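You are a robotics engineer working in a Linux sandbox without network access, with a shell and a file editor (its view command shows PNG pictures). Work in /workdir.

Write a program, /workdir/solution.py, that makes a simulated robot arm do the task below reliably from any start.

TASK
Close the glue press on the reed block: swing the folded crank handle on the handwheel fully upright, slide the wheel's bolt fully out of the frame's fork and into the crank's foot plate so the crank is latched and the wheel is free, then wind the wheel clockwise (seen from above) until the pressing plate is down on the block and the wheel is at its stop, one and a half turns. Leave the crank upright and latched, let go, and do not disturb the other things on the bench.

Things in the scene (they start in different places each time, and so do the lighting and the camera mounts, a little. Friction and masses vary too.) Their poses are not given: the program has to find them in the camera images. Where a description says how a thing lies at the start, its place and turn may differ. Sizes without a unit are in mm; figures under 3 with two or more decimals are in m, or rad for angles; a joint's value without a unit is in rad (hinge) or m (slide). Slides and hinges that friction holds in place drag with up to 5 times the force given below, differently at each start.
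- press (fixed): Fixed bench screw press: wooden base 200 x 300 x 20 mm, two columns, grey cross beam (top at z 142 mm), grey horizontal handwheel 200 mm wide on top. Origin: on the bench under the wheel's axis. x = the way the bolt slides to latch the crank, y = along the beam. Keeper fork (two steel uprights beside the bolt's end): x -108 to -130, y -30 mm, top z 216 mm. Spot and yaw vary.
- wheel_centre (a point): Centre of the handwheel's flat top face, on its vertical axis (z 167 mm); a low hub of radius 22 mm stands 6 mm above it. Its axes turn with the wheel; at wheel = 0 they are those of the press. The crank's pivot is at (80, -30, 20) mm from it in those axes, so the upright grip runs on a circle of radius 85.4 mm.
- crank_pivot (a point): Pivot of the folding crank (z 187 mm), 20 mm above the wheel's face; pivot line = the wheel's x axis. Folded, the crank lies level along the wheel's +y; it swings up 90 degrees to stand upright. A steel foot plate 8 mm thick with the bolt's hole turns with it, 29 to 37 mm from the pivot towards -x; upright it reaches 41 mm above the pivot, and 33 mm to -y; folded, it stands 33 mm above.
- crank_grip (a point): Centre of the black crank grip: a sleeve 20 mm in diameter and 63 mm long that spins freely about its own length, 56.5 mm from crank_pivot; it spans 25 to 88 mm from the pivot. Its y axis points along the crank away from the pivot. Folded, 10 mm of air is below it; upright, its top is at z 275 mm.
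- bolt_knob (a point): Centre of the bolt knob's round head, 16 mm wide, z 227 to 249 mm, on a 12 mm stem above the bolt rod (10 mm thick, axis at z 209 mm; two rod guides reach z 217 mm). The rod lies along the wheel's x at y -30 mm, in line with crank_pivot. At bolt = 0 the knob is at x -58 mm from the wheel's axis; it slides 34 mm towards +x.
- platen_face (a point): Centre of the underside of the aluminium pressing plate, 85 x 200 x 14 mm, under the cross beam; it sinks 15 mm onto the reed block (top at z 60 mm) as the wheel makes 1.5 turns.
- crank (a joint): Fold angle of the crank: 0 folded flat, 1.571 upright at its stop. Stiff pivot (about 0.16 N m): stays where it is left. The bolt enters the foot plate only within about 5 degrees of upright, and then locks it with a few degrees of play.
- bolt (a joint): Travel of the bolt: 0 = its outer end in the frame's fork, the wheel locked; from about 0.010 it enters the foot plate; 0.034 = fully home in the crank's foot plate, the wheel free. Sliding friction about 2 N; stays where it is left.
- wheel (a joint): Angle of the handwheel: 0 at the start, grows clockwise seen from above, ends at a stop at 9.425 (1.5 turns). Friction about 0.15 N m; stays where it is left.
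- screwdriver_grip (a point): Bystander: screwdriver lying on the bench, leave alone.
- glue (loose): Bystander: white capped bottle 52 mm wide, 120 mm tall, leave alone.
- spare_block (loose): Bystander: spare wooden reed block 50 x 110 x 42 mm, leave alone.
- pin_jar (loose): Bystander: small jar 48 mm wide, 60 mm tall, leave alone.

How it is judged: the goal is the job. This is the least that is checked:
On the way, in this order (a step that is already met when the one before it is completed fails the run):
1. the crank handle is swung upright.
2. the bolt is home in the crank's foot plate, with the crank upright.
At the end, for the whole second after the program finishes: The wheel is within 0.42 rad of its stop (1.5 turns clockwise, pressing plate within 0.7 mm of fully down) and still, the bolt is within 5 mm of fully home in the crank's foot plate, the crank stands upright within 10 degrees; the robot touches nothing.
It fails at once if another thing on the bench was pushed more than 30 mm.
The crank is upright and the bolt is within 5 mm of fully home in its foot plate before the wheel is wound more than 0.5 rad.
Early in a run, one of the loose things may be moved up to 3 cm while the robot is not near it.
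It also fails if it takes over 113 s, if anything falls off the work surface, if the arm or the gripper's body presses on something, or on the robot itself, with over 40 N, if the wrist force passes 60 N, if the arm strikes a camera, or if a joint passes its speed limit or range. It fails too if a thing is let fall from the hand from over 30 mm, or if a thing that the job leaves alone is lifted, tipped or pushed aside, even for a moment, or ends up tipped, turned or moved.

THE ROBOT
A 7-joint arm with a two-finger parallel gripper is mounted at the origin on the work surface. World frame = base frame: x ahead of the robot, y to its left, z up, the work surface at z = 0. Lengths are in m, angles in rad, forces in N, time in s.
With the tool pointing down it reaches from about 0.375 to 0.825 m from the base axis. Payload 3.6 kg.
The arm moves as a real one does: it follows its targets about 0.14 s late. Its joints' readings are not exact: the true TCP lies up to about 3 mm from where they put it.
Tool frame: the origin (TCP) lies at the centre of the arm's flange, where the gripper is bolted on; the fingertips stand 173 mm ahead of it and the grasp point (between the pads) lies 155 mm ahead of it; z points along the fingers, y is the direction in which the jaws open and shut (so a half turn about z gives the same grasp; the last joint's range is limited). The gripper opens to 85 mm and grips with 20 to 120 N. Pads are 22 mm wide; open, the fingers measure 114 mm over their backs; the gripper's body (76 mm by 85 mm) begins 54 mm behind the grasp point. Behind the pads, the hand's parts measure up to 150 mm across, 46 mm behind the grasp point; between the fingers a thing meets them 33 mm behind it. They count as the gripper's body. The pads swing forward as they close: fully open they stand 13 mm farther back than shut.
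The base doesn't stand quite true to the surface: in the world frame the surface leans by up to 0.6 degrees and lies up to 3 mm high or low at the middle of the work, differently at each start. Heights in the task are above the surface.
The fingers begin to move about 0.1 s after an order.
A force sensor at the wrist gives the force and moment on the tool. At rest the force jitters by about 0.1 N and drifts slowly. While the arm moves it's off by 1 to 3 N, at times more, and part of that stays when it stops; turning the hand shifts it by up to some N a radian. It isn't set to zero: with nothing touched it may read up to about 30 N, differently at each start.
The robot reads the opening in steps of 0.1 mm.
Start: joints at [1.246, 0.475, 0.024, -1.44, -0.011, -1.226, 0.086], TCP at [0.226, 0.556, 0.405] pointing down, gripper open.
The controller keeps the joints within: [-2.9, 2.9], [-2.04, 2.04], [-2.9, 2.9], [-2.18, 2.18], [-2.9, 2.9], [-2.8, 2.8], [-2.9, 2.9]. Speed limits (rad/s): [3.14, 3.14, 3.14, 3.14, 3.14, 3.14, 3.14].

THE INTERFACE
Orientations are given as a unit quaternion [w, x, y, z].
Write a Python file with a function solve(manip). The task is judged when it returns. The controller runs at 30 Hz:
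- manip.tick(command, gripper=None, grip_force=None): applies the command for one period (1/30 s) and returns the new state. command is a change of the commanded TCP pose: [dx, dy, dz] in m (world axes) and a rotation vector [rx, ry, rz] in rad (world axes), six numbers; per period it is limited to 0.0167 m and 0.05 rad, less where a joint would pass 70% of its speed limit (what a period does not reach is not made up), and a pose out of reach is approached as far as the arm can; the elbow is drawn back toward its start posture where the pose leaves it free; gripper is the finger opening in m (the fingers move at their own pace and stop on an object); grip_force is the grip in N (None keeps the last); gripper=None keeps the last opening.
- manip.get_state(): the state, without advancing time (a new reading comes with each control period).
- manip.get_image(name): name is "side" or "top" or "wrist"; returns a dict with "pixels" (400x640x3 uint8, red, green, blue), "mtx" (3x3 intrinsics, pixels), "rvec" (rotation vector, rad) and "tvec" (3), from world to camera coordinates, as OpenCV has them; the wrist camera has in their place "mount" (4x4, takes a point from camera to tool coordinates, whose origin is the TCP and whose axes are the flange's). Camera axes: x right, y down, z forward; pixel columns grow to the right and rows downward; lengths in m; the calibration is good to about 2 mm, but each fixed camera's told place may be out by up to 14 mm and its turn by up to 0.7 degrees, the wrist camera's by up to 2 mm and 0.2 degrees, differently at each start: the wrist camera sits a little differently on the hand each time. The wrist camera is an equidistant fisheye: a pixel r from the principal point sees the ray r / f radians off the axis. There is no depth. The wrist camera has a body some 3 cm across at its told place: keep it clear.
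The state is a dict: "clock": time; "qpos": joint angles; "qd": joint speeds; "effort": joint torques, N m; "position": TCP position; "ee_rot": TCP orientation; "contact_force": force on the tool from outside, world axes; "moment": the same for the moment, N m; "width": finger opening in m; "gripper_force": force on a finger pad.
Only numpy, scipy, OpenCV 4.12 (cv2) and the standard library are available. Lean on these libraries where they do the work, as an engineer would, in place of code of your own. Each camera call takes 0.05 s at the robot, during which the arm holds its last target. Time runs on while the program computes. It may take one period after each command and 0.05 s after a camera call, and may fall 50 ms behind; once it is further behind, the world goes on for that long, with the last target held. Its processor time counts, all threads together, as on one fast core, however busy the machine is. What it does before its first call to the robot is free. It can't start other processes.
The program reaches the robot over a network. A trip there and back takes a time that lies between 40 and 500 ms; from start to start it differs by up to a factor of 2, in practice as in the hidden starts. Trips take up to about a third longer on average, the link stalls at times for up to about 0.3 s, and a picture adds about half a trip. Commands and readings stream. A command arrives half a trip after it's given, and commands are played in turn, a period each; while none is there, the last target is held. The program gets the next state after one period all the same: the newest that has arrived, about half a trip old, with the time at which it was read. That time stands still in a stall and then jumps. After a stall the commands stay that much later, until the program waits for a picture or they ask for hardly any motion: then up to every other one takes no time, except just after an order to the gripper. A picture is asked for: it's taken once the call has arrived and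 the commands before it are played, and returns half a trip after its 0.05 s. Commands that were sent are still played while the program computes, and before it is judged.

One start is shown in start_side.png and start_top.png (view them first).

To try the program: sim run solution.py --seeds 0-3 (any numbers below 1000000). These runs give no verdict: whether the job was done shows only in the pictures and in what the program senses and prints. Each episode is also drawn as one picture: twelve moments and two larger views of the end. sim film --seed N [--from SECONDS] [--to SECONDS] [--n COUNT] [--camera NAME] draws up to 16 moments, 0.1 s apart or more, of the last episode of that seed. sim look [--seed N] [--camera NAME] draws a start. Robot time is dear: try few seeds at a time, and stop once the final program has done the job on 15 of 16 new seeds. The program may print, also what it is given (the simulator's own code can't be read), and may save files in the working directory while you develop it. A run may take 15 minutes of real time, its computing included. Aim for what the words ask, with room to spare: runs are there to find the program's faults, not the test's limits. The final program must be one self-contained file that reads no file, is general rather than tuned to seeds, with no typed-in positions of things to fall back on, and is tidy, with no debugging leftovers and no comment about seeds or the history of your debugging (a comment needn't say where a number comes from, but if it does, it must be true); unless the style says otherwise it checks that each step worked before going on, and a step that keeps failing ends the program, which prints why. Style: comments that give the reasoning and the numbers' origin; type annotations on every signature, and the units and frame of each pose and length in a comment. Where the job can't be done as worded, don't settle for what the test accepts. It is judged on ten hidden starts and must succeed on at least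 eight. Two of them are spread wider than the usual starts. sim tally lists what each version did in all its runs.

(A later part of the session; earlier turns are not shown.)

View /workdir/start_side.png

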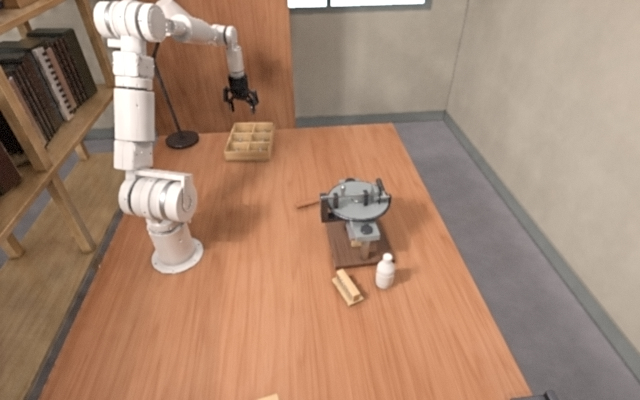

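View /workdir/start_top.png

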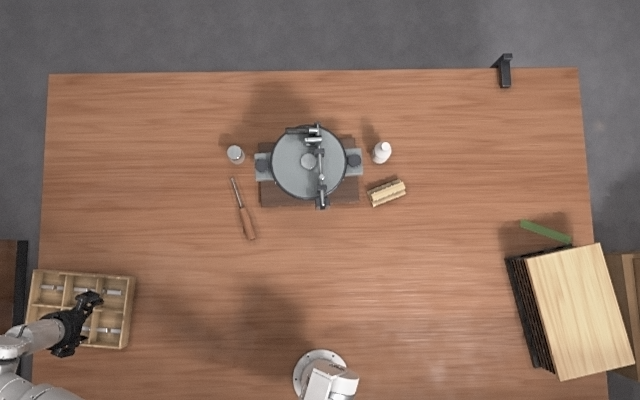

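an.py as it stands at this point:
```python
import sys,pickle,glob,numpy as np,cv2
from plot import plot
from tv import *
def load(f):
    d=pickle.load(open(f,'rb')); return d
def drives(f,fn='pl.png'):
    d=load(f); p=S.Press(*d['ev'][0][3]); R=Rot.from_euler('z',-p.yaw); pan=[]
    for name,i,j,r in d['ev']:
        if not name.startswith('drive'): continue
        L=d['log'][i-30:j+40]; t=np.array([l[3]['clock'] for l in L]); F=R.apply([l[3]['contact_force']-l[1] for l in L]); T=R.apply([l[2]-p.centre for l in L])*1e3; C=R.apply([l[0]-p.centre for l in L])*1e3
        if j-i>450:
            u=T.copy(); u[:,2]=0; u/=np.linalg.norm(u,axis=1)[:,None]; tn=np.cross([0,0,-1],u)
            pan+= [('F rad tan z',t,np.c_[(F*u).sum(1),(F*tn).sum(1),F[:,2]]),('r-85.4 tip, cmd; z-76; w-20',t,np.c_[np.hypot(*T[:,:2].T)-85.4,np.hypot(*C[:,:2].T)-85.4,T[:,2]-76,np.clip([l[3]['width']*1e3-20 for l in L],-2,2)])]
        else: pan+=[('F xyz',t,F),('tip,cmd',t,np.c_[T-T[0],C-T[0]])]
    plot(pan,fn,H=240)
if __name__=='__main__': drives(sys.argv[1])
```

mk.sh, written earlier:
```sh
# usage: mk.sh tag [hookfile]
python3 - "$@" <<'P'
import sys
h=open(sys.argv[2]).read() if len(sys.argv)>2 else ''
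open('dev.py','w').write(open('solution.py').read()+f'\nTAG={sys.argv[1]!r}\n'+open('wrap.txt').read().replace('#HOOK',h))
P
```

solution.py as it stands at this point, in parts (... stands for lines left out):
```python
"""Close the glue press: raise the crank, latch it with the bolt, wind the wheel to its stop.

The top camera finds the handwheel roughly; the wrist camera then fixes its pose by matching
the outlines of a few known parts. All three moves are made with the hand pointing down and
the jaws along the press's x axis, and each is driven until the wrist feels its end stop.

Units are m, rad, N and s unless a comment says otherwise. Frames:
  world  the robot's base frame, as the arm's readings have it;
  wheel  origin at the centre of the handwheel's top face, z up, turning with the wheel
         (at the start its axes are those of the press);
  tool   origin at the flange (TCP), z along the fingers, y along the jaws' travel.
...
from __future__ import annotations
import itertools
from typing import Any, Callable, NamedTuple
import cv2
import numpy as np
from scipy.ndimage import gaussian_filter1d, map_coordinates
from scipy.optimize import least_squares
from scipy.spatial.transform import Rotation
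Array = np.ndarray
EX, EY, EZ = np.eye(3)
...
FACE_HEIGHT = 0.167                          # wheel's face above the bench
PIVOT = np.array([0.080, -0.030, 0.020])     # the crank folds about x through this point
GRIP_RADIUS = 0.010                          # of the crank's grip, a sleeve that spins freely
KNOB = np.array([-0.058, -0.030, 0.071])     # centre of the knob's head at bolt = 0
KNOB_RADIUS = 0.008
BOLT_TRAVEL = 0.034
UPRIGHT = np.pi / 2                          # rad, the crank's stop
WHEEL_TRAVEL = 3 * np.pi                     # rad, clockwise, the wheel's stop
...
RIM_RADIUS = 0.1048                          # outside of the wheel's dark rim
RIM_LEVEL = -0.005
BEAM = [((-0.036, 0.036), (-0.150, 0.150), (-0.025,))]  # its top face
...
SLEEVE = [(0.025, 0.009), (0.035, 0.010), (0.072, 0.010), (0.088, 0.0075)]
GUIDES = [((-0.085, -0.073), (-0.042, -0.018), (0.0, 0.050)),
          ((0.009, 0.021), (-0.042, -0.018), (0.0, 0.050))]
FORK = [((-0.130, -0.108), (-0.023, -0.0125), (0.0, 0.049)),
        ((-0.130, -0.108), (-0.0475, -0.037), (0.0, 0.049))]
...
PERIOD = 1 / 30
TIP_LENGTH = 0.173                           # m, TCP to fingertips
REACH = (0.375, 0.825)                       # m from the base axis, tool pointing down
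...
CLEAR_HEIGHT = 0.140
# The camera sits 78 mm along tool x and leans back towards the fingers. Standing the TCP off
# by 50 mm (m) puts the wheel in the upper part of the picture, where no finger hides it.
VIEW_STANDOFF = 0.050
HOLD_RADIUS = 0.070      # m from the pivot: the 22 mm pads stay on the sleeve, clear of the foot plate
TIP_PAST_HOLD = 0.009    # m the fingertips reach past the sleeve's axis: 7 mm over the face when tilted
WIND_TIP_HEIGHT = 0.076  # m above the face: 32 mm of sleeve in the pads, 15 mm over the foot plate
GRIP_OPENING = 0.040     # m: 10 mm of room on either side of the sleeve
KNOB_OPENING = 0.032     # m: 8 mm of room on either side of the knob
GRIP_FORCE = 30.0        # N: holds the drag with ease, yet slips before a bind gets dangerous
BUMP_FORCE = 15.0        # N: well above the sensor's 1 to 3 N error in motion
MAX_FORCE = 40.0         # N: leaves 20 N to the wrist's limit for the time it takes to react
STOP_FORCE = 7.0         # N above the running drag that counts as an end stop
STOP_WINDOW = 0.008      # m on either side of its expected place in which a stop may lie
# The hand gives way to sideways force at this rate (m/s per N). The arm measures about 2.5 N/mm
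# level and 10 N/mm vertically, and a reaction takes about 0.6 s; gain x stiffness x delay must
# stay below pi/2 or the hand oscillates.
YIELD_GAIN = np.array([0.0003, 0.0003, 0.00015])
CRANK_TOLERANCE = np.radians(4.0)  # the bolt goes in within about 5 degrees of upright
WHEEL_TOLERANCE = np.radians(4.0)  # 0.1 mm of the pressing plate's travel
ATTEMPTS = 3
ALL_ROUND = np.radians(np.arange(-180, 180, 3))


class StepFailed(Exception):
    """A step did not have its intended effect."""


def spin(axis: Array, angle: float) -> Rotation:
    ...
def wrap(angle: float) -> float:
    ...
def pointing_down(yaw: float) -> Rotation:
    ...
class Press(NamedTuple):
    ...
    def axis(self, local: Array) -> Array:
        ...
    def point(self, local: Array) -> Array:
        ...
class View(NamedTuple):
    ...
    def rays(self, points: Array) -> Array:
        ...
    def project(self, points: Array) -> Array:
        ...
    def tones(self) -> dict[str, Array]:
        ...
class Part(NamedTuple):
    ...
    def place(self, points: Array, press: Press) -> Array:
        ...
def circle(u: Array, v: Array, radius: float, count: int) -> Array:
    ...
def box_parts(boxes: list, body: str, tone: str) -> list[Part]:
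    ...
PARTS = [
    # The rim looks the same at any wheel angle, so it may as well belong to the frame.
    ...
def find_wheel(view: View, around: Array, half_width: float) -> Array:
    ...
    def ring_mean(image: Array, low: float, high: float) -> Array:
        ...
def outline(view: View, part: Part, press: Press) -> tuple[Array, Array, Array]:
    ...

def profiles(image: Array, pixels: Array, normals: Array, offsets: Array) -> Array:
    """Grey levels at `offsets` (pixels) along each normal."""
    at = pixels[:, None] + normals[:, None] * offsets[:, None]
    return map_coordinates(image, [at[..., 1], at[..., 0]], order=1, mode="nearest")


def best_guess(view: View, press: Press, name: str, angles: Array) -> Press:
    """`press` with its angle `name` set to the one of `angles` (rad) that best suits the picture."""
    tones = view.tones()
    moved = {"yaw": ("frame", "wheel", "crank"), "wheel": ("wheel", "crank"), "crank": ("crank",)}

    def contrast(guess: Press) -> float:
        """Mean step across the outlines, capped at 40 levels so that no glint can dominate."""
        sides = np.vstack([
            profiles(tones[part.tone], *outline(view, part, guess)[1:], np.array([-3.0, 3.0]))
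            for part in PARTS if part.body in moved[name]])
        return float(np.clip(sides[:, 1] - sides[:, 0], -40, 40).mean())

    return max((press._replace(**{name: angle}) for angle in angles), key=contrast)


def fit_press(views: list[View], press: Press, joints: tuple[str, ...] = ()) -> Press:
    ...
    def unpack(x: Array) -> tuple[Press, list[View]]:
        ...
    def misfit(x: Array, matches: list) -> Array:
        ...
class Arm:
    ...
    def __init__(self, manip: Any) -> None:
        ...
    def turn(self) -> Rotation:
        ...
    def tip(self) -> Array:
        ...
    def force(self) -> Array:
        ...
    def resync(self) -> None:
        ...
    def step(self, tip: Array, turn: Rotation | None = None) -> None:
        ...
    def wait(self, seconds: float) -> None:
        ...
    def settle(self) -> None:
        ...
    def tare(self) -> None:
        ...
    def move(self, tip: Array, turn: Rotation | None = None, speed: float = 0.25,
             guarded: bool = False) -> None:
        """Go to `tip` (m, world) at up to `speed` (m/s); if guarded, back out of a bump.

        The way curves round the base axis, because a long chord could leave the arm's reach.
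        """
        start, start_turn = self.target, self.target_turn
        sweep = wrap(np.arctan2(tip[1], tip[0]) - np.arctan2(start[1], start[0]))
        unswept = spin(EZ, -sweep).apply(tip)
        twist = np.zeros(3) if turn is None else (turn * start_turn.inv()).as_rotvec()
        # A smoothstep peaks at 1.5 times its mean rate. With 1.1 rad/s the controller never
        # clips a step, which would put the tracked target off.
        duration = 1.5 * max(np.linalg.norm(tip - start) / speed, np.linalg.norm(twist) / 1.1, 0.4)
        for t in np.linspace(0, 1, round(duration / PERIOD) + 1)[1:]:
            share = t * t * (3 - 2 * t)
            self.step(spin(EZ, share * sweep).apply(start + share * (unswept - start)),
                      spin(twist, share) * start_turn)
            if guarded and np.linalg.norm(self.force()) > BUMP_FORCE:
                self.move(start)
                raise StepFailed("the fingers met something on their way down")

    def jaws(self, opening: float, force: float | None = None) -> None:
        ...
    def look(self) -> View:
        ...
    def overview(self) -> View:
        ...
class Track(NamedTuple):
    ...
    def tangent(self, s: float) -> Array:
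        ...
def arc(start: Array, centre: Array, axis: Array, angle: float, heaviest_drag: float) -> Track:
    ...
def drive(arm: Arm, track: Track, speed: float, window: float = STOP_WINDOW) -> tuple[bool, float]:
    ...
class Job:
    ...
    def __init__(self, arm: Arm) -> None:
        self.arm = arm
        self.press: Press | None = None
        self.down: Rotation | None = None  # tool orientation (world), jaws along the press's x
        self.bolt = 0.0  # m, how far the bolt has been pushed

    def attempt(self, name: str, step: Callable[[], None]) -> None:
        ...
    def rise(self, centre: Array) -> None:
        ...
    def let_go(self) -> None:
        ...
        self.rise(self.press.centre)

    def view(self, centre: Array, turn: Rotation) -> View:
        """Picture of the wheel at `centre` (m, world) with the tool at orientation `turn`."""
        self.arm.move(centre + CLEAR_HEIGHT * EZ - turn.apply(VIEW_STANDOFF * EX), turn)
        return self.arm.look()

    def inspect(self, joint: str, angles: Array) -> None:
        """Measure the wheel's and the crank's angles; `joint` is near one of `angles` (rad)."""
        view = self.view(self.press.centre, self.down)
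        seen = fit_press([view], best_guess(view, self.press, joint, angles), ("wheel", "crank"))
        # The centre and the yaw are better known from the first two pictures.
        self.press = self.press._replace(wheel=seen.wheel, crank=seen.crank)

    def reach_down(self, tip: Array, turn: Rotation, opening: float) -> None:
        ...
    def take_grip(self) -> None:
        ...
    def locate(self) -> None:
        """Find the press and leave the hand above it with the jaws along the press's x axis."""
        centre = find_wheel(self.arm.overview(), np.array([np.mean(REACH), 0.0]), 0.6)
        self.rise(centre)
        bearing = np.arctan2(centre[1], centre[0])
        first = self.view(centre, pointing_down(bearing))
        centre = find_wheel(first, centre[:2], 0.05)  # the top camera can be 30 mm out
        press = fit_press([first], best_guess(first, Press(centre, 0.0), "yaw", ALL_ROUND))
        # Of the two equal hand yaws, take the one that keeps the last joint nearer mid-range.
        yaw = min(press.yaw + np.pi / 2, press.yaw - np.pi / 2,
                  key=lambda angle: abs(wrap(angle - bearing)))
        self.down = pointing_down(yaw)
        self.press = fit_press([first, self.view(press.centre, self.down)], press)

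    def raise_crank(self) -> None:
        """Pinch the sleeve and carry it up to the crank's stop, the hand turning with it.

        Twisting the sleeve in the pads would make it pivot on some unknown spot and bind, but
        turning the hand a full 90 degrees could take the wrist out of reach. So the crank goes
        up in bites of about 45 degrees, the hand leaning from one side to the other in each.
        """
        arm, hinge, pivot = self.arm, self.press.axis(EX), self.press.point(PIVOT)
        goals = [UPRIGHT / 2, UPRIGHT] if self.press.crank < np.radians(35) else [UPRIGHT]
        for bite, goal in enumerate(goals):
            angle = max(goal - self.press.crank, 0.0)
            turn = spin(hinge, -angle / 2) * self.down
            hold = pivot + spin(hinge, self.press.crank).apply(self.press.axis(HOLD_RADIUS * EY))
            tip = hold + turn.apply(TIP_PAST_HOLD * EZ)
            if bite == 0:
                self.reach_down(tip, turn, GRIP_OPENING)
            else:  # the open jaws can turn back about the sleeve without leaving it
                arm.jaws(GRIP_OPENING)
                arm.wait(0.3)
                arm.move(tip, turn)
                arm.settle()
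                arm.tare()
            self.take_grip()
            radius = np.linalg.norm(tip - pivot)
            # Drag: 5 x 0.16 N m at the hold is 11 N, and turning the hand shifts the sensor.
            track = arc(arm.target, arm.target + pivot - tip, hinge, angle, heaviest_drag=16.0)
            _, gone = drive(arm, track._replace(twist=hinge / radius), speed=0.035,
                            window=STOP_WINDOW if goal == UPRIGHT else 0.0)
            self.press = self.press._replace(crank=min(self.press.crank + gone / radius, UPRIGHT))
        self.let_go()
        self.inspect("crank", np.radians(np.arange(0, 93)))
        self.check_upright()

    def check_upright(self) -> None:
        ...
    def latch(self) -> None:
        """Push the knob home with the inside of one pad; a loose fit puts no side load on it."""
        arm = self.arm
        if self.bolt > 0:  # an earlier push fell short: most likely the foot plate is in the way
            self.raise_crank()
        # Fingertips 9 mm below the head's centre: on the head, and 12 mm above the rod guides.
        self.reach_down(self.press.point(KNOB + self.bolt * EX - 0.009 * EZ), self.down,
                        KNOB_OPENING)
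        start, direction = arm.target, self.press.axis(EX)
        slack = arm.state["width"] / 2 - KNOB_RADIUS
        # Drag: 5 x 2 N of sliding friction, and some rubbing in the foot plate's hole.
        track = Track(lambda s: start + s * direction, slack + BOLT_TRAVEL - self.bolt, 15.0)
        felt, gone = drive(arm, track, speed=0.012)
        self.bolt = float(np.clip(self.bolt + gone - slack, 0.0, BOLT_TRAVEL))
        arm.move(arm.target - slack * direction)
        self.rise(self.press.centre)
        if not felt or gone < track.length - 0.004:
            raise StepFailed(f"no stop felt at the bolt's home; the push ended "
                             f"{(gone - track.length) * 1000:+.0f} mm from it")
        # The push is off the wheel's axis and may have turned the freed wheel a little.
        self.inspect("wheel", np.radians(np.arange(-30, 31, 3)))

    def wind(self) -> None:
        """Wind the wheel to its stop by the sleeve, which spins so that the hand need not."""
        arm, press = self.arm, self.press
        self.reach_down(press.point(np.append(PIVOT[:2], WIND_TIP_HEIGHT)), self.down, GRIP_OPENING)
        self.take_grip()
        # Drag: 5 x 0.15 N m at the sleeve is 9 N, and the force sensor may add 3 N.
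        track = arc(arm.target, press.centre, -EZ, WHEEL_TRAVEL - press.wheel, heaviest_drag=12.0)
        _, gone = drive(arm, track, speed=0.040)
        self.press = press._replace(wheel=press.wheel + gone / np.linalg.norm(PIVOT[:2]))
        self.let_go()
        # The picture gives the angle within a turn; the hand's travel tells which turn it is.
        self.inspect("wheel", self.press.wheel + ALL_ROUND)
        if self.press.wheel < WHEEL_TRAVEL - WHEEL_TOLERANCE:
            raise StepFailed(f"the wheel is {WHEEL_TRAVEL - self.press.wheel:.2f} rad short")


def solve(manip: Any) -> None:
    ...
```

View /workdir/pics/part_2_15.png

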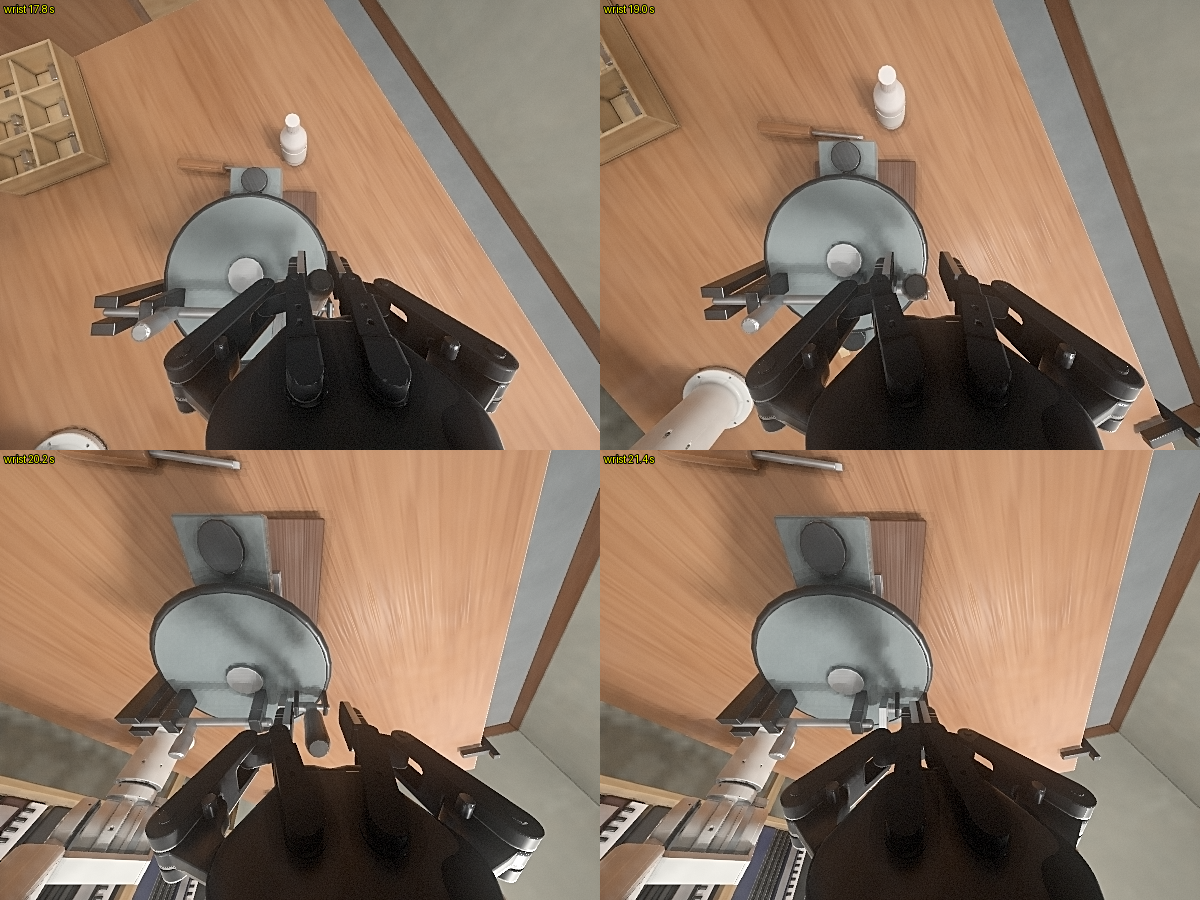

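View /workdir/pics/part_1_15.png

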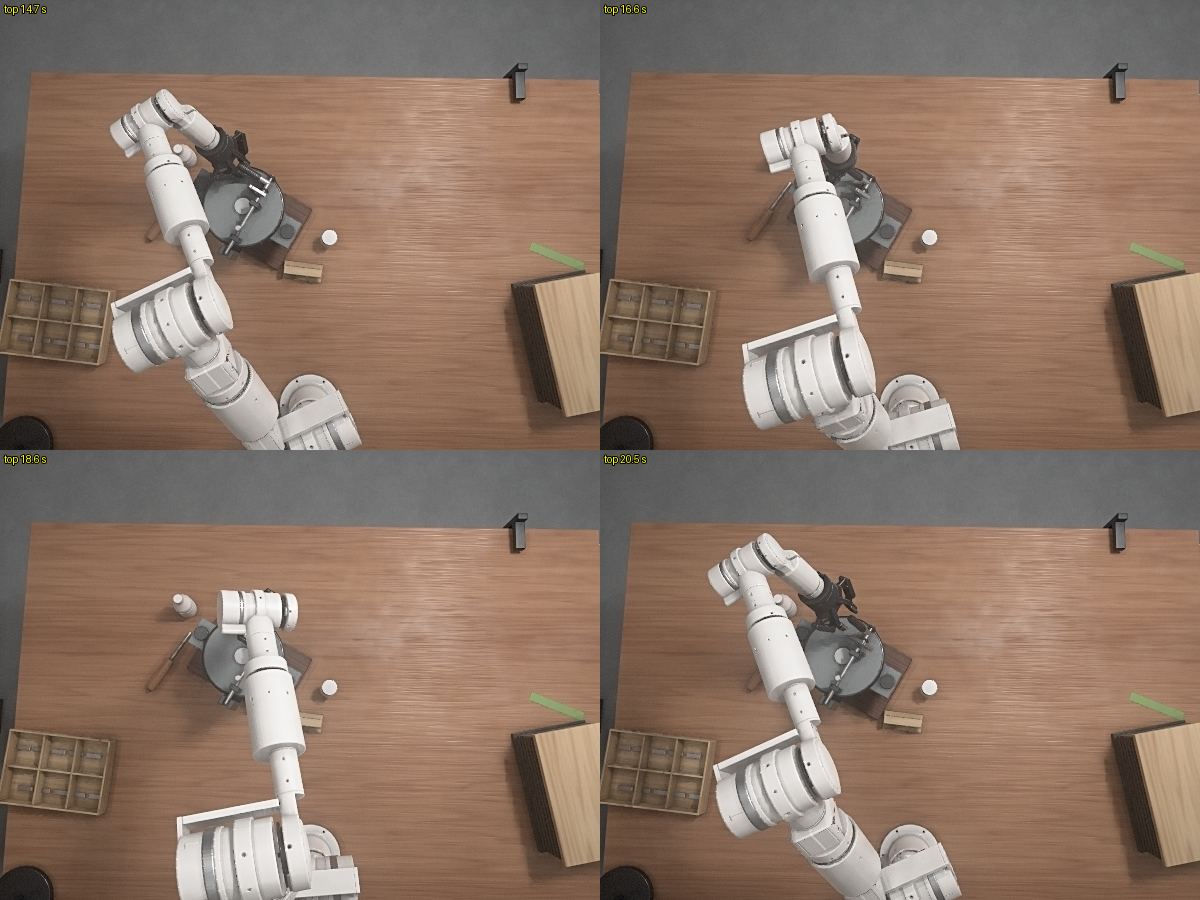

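```bash
cd /workdir; python3 - <<'E'
from an import *
d=load('d/p1_0.572_0.052.pkl'); d2=load(glob.glob('d/c_598*')[0]); out=[]
for (im,st) in [d['ims'][5],d2['ims'][3][1:],d['ims'][4]]:
    v=S.View(im['pixels'],im['mtx'],im['mount'][:3,:3],im['mount'][:3,3],True); w=st['width']/2; z0=.173-(.013 if w>.04 else .002 if w>.01 else 0)
    I=cv2.resize(np.clip(255*(im['pixels'][...,::-1]/255.)**.5,0,255).astype(np.uint8),None,fx=4,fy=4,interpolation=cv2.INTER_CUBIC)
    for y in (-w,w):
        P=np.array([[.011,y,z0],[-.011,y,z0],[-.011,y,z0-.0375],[.011,y,z0-.0375]])
        cv2.polylines(I,[((v.project(P)+.5)*4).astype(np.int32)],True,(0,255,0))
    out.append(I[900:1400,760:2160])
cv2.imwrite('z.png',np.vstack(out))
E
```

View /workdir/z.png

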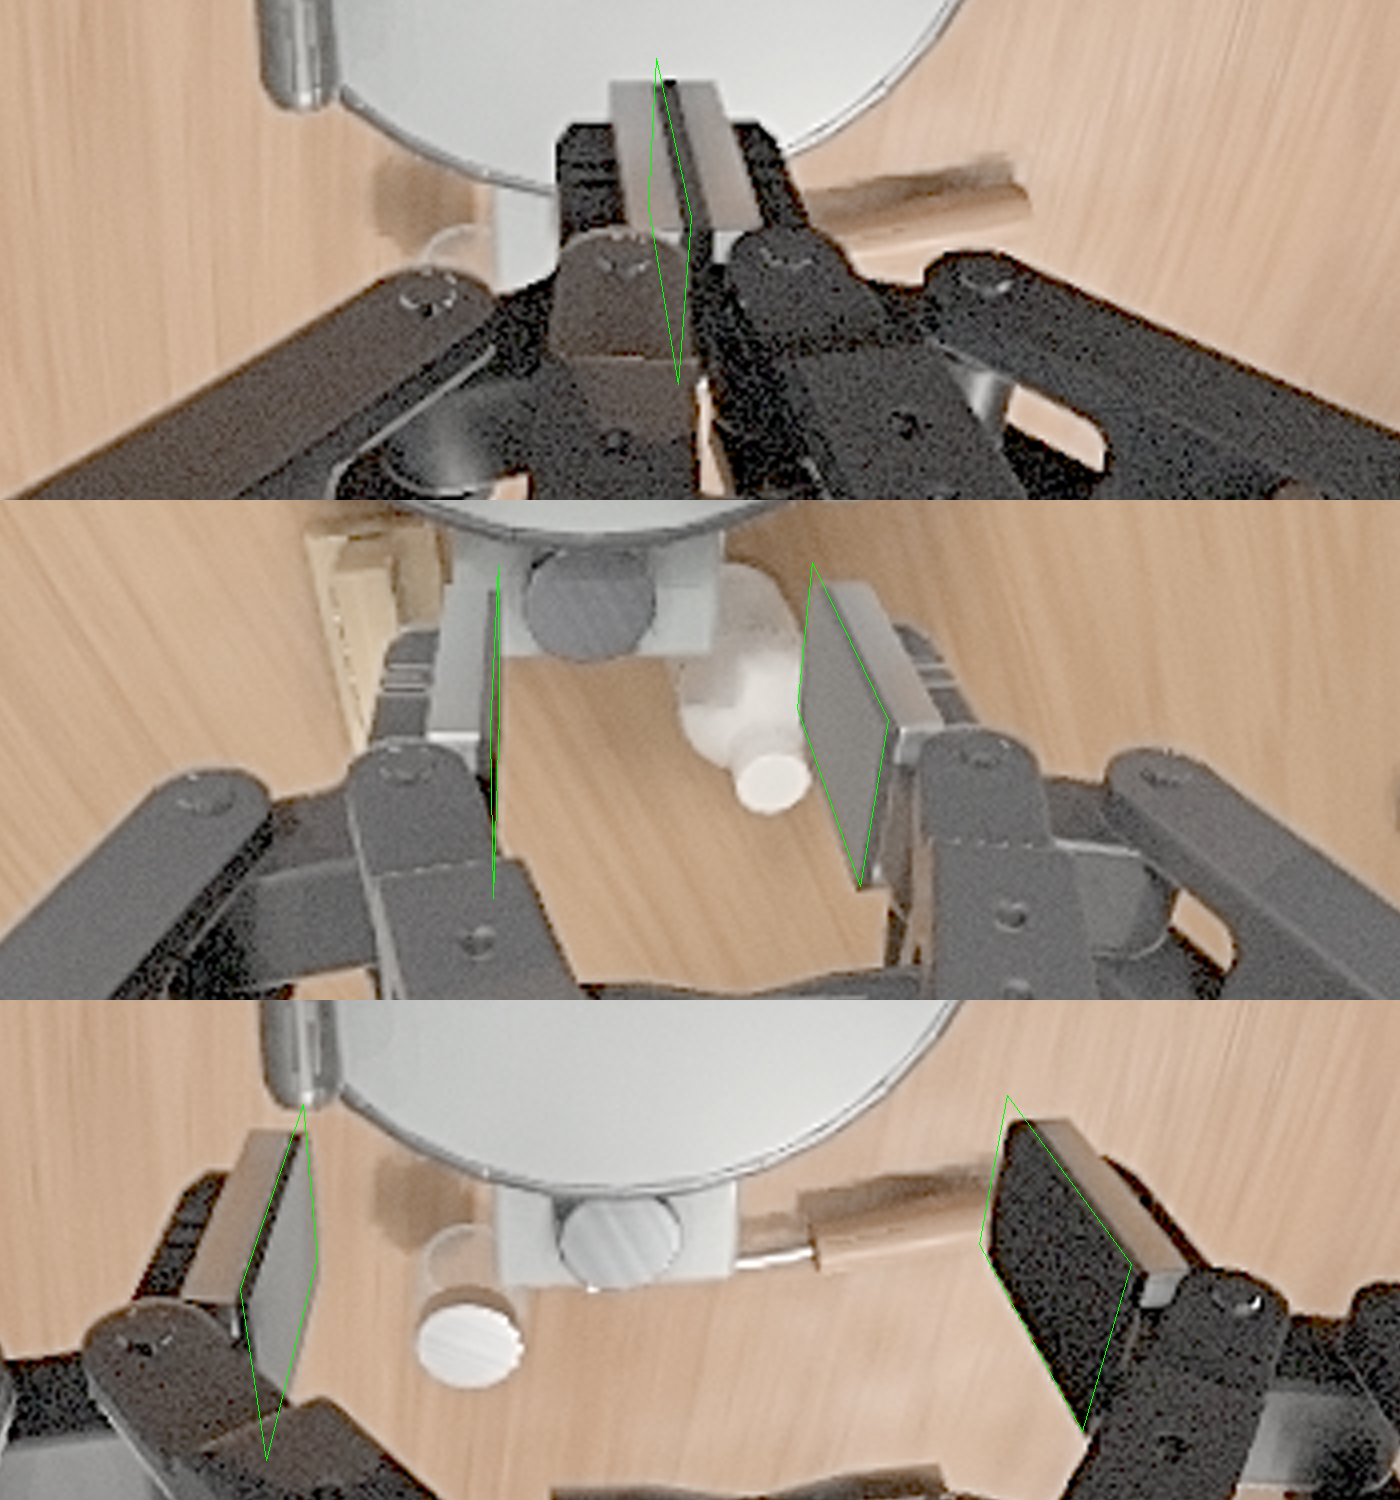

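```bash
cd /workdir; cat > t3.py <<'E'
from an import *
import sys,warnings; warnings.simplefilter('ignore')
ims=[]
for f in sorted(sum([glob.glob(a) for a in sys.argv[1:]],[]),key=lambda f:f[4:]):
    d=load(f); p=S.Press(*d['ev'][0][3]); vs=[wv(*x[1:]) for x in d['ims'][1:3]]
    print(f,[round(np.degrees(S.best_guess(v,p,'crank',np.radians(np.arange(-5,60))).crank)) for v in vs],[round(np.degrees(S.fit_press([v],p._replace(crank=.1),('crank',)).crank),1) for v in vs],end=' ')
    for c0 in (0,.2): r=S.fit_press(vs,p._replace(crank=c0),('crank',)); print(round(np.degrees(r.crank),1),end=' ')
    print(fmt(r))
    if f[2]!='c': ims.append(draw(vs[1],r,2))
while len(ims)%3: ims.append(0*ims[0])
cv2.imwrite('z.png',np.vstack([np.hstack(ims[i:i+3]) for i in range(0,len(ims),3)]))
E
python3 t3.py 'd/[abc]_*'
```

View /workdir/z.png

```text
d/a_491_281.pkl [4, 10] [np.float64(5.8), np.float64(3.9)] 4.5 4.6 [491.2 280.4 166.6] yaw 41.80 wheel 0.0 crank 4.6
d/c_512_-155.pkl [11, 14] [np.float64(12.9), np.float64(12.9)] 13.0 13.1 [ 512.  -155.5  167.8] yaw 26.01 wheel 0.0 crank 13.1
d/b_512_-155.pkl [11, 15] [np.float64(12.9), np.float64(13.0)] 13.2 13.2 [ 512.  -155.5  167.8] yaw 26.01 wheel 0.0 crank 13.2
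d/b_528_178.pkl [9, 13] [np.float64(16.0), np.float64(15.9)] 16.0 16.0 [528.4 177.8 166. ] yaw -28.15 wheel 0.0 crank 16.0
d/c_529_178.pkl [8, 12] [np.float64(16.0), np.float64(16.0)] 16.0 16.0 [528.4 177.8 165.9] yaw -28.15 wheel 0.0 crank 16.0
d/b_565_51.pkl [1, 5] [np.float64(2.5), np.float64(1.1)] 1.4 1.4 [564.8  51.  169.9] yaw 7.09 wheel 0.0 crank 1.4
d/a_565_51.pkl [-3, 3] [np.float64(2.9), np.float64(1.0)] 1.5 1.6 [565.3  50.6 169.7] yaw 7.06 wheel 0.0 crank 1.6
d/c_598_-94.pkl [4, 13] [np.float64(8.7), np.float64(8.1)] 8.4 8.5 [598.3 -93.6 164.9] yaw -24.29 wheel 0.0 crank 8.5
d/b_598_-94.pkl [4, 13] [np.float64(8.9), np.float64(8.2)] 8.5 8.4 [598.3 -93.7 164.8] yaw -24.29 wheel 0.0 crank 8.4
```

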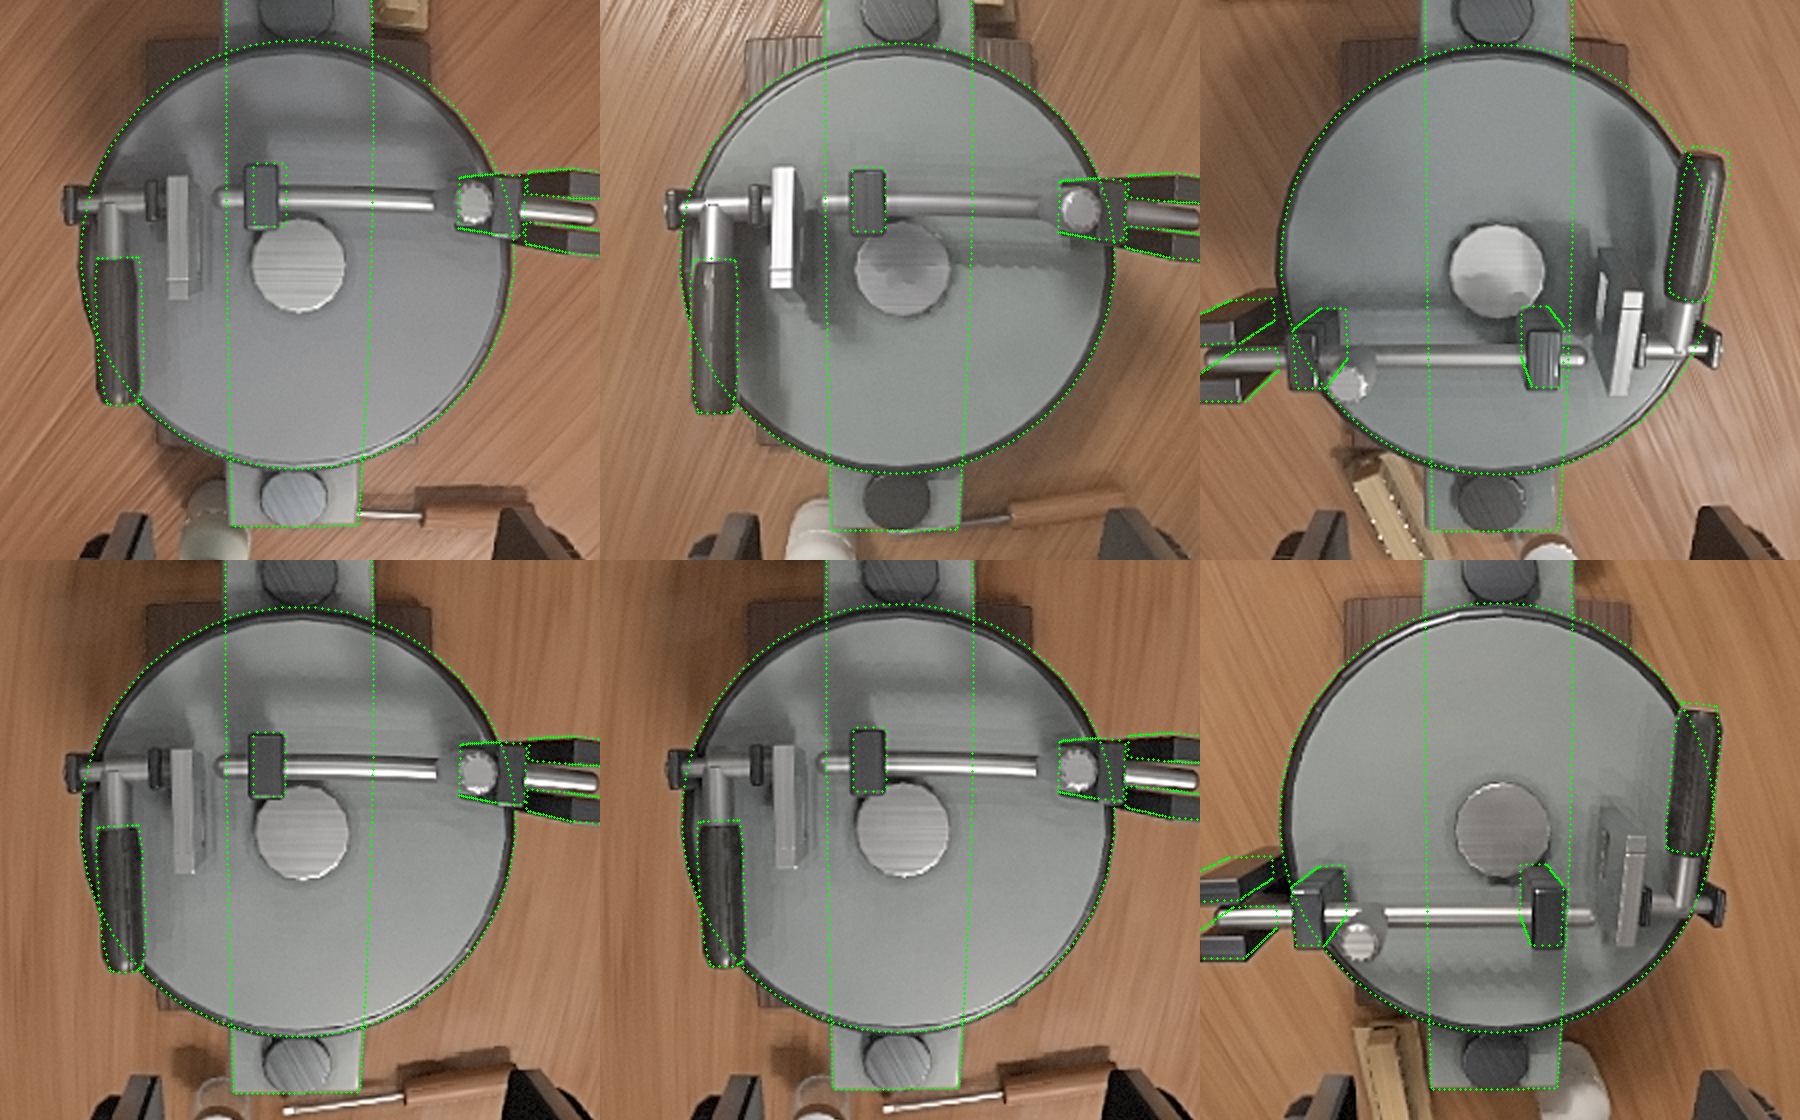

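```bash
cd /workdir; cat > ed.py <<'E'
s=open('solution.py').read()
def between(a,b,new):
    global s
    i=s.index(a); j=s.index(b,i) if b else len(s); s=s[:i]+new+s[j:]
def rep(a,b):
    global s
    assert s.count(a)==1,a; s=s.replace(a,b)
rep('''the outlines of a few known parts. All three moves are made with the hand pointing down and
the jaws along the press's x axis, and each is driven until the wrist feels its end stop.''','''the outlines of a few known parts, and later checks the crank's and the wheel's angles. All three
moves are made from above with the jaws along the press's x axis, and each is driven until the
wrist feels its end stop.''')
rep("GRIP_OPENING = 0.040     # m: 10 mm of room","GRIP_OPENING = 0.044     # m: 12 mm of room")
rep("KNOB_OPENING = 0.032     # m: 8 mm of room","KNOB_OPENING = 0.036     # m: 10 mm of room")
rep("ALL_ROUND = np.radians(np.arange(-180, 180, 3))\n","")
rep('''def best_guess(view: View, press: Press, name: str, angles: Array) -> Press:
    """`press` with its angle `name` set to the one of `angles` (rad) that best suits the picture."""
    tones = view.tones()
    moved = {"yaw": ("frame", "wheel", "crank"), "wheel": ("wheel", "crank"), "crank": ("crank",)}
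''','''def best_guess(view: View, press: Press, name: str) -> Press:
    """`press` with its angle `name` set to the coarse value that best suits the picture."""
    # Steps are small enough to put some guess within the 3 pixels that are compared. The wheel's
    # angle is always known roughly from the hand's travel, which also tells which turn it is on.
    bodies, angles = {
        "yaw": (("frame", "wheel", "crank"), np.radians(np.arange(-180, 180, 3))),
        "wheel": (("wheel", "crank"), press.wheel + np.radians(np.arange(-30, 31, 2))),
        "crank": (("crank",), np.radians(np.arange(0, 93))),
    }[name]
    tones = view.tones()
''')
rep("if part.body in moved[name]])","if part.body in bodies])")
rep('''             guarded: bool = False) -> None:
        """Go to `tip` (m, world) at up to `speed` (m/s); if guarded, back out of a bump.

        The way curves round the base axis, because a long chord could leave the arm's reach.
''','''             turn_speed: float = 1.1, guarded: bool = False) -> None:
        """Go to `tip` (m, world) and orientation `turn`; if guarded, back out of a bump.

        The way curves round the base axis, because a long chord could leave the arm's reach.
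        The peak speeds (m/s, rad/s) stay below those at which the controller clips a step,
        which would put the tracked target off.
''')
between("        # A smoothstep peaks","        for t in np.linspace","""        # A smoothstep peaks at 1.5 times its mean rate.
        duration = 1.5 * max(np.linalg.norm(tip - start) / speed,
                             np.linalg.norm(twist) / turn_speed, 0.4)
""")
between("        self.bolt = 0.0  # m","    def rise(",'''        # The bolt (m) starts between 0 and the 10 mm at which it would enter the foot plate.
        self.bolt = 0.004
        self.bolt_blocked = False

    def attempt(self, name: str, step: Callable[[], None]) -> None:
        """Run `step` until it works, at most ATTEMPTS times, looking afresh before each repeat."""
        for repeat in range(ATTEMPTS):
            try:
                if repeat and self.press is not None:
                    self.inspect()
                step()
                return
            except StepFailed as failure:
                print(f"{name}: {failure}")
                if self.press is not None:
                    self.let_go()
        raise StepFailed(f"{name} failed {ATTEMPTS} times")

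''')
between("    def inspect(","        # The centre and the yaw",'''    def inspect(self) -> None:
        """Measure the wheel's and the crank's angles."""
        view = self.view(self.press.centre, self.down)
        guess = best_guess(view, best_guess(view, self.press, "wheel"), "crank")
        seen = fit_press([view], guess, ("wheel", "crank"))
''')
rep('"yaw", ALL_ROUND))','"yaw"))')
rep('''        self.press = fit_press([first, self.view(press.centre, self.down)], press)''','''        second = self.view(press.centre, self.down)
        # A folded crank need not lie quite flat, so its angle is measured as well.
        self.press = fit_press([first, second], best_guess(second, press, "crank"), ("crank",))''')
between("        Twisting the sleeve in the pads would","        for bite, goal",'''        Letting the sleeve twist in the pads about doubles the drag, but turning the hand a full
        90 degrees could take the wrist out of reach. So the crank goes up in two equal bites
        (one, if 50 degrees or less are left), the hand leaning from side to side in each.
        """
        arm, hinge, pivot = self.arm, self.press.axis(EX), self.press.point(PIVOT)
        bites = 2 if UPRIGHT - self.press.crank > np.radians(50) else 1
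        goals = np.linspace(self.press.crank, UPRIGHT, bites + 1)[1:]
''')
rep("                arm.move(tip, turn)\n","                arm.move(tip, turn, turn_speed=0.7)  # faster, the fingertips stray by 7 mm\n")
rep("if goal == UPRIGHT else","if bite == bites - 1 else")
rep('self.inspect("crank", np.radians(np.arange(0, 93)))','self.inspect()')
rep("        if self.bolt > 0:  # an earlier push fell short: most likely the foot plate is in the way\n","        if self.bolt_blocked:  # most likely by the foot plate, so seat the crank again\n")
rep("        if not felt or gone < track.length - 0.004:\n","        self.bolt_blocked = gone < track.length - 0.004  # the goal allows 5 mm\n        if self.bolt_blocked or not felt:\n")
rep('self.inspect("wheel", np.radians(np.arange(-30, 31, 3)))','self.inspect()')
rep('''        # The picture gives the angle within a turn; the hand's travel tells which turn it is.
        self.inspect("wheel", self.press.wheel + ALL_ROUND)''','        self.inspect()')
open('solution.py','w').write(s)
E
python3 ed.py; sh mk.sh d; time sim run dev.py --seeds 14,15,100,101
```

```text
seed 14: ran (80.88 s, 0.98 s of it while the program computed)
  peaks (forces smoothed over 0.04 s; joint_speed as a share of its limit): {'wrist_N': 22.81, 'joint_speed': 0.35}
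  printed:
      [locate 0.0-9.9 Fmax 2.6] [ 512.1 -155.6  167.7] yaw 26.0 wheel 0.0 crank 13.1
      [drive 15.8-18.7 Fmax 9.2] False +0.0mm w 19.8
      [drive 24.0-28.0 Fmax 17.1] True -3.3mm w 19.8
      [inspect 29.2-32.7 Fmax 4.2] [ 512.1 -155.6  167.7] yaw 26.0 wheel 0.8 crank 89.4
      [drive 36.8-42.8 Fmax 17.7] True -0.1mm w 36.0
      [inspect 44.1-46.2 Fmax 3.4] [ 512.1 -155.6  167.7] yaw 26.0 wheel -0.2 crank 89.4
      [drive 51.7-75.2 Fmax 16.9] True +4.8mm w 20.0
      [inspect 76.3-79.4 Fmax 4.6] [ 512.1 -155.6  167.7] yaw 26.0 wheel 540.0 crank 90.5
    Press closed: wheel at 9.42 rad, crank at 90 degrees and latched.
      qmax [1.24 0.66 0.34 1.83 0.32 1.67 1.37]
seed 15: ran (78.47 s, 0.98 s of it while the program computed)
  peaks (forces smoothed over 0.04 s; joint_speed as a share of its limit): {'wrist_N': 26.41, 'joint_speed': 0.38}
  printed:
      [locate 0.0-8.6 Fmax 1.9] [528.4 177.8 166. ] yaw -28.2 wheel 0.0 crank 15.8
      [drive 14.5-17.1 Fmax 11.1] False +0.2mm w 19.7
      [drive 21.2-26.2 Fmax 19.1] True +4.4mm w 19.7
      [inspect 27.3-30.5 Fmax 4.5] [528.4 177.8 166. ] yaw -28.2 wheel 0.9 crank 91.0
      [drive 34.6-40.6 Fmax 23.1] True +0.4mm w 36.0
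      [inspect 42.0-44.1 Fmax 1.6] [528.4 177.8 166. ] yaw -28.2 wheel 0.4 crank 90.7
      [drive 49.6-72.8 Fmax 25.2] True +0.6mm w 20.0
      [inspect 74.0-77.0 Fmax 6.1] [528.4 177.8 166. ] yaw -28.2 wheel 540.5 crank 89.3
    Press closed: wheel at 9.43 rad, crank at 89 degrees and latched.
      qmax [1.24 0.74 0.23 1.77 0.48 1.76 1.28]
seed 100: ran (79.66 s, 1.07 s of it while the program computed)
  peaks (forces smoothed over 0.04 s; joint_speed as a share of its limit): {'wrist_N': 22.45, 'joint_speed': 0.34}
  printed:
      [locate 0.0-10.8 Fmax 3.4] [570.1 -57.5 165.6] yaw -29.2 wheel 0.0 crank 15.8
      [drive 16.6-19.3 Fmax 8.7] False +0.0mm w 19.8
      [drive 23.6-27.6 Fmax 16.7] True -0.5mm w 19.8
      [inspect 28.7-32.0 Fmax 5.3] [570.1 -57.5 165.6] yaw -29.2 wheel 1.0 crank 89.9
      [drive 36.1-41.6 Fmax 20.4] True +1.2mm w 36.0
      [inspect 43.0-45.4 Fmax 2.1] [570.1 -57.5 165.6] yaw -29.2 wheel 0.2 crank 89.7
      [drive 50.8-74.1 Fmax 19.7] True -2.1mm w 20.0
      [inspect 75.3-78.2 Fmax 3.4] [570.1 -57.5 165.6] yaw -29.2 wheel 540.1 crank 90.1
    Press closed: wheel at 9.43 rad, crank at 90 degrees and latched.
      qmax [1.25 0.74 0.28 1.74 0.34 1.67 1.45]
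seed 101: ran (82.36 s, 1.08 s of it while the program computed)
  peaks (forces smoothed over 0.04 s; joint_speed as a share of its limit): {'wrist_N': 33.46, 'joint_speed': 0.36}
  printed:
      [locate 0.0-10.2 Fmax 4.6] [600.3  83.  165.7] yaw 30.1 wheel 0.0 crank 5.4
      [drive 16.2-19.2 Fmax 19.8] False +0.1mm w 19.8
      [drive 24.0-28.9 Fmax 16.3] True -2.8mm w 19.8
      [inspect 30.2-33.8 Fmax 4.6] [600.3  83.  165.7] yaw 30.1 wheel 0.0 crank 88.8
      [drive 38.0-43.5 Fmax 19.5] True -0.8mm w 36.0
      [inspect 44.9-47.0 Fmax 2.1] [600.3  83.  165.7] yaw 30.1 wheel -0.0 crank 88.7
      [drive 52.5-77.0 Fmax 33.9] True +3.5mm w 20.0
      [inspect 78.2-80.9 Fmax 1.8] [600.3  83.  165.7] yaw 30.1 wheel 539.8 crank 90.7
    Press closed: wheel at 9.42 rad, crank at 91 degrees and latched.
      qmax [1.24 0.8  0.34 1.65 0.35 1.72 1.64]
seed 14 drawn, picture: /workdir/pics/film_18_14.png
seed 15 drawn, picture: /workdir/pics/film_18_15.png
seed 100 drawn, picture: /workdir/pics/film_18_100.png
seed 101 drawn, picture: /workdir/pics/film_18_101.png
4 run

real	4m27.758s
user	0m0.054s
sys	0m0.039s
```

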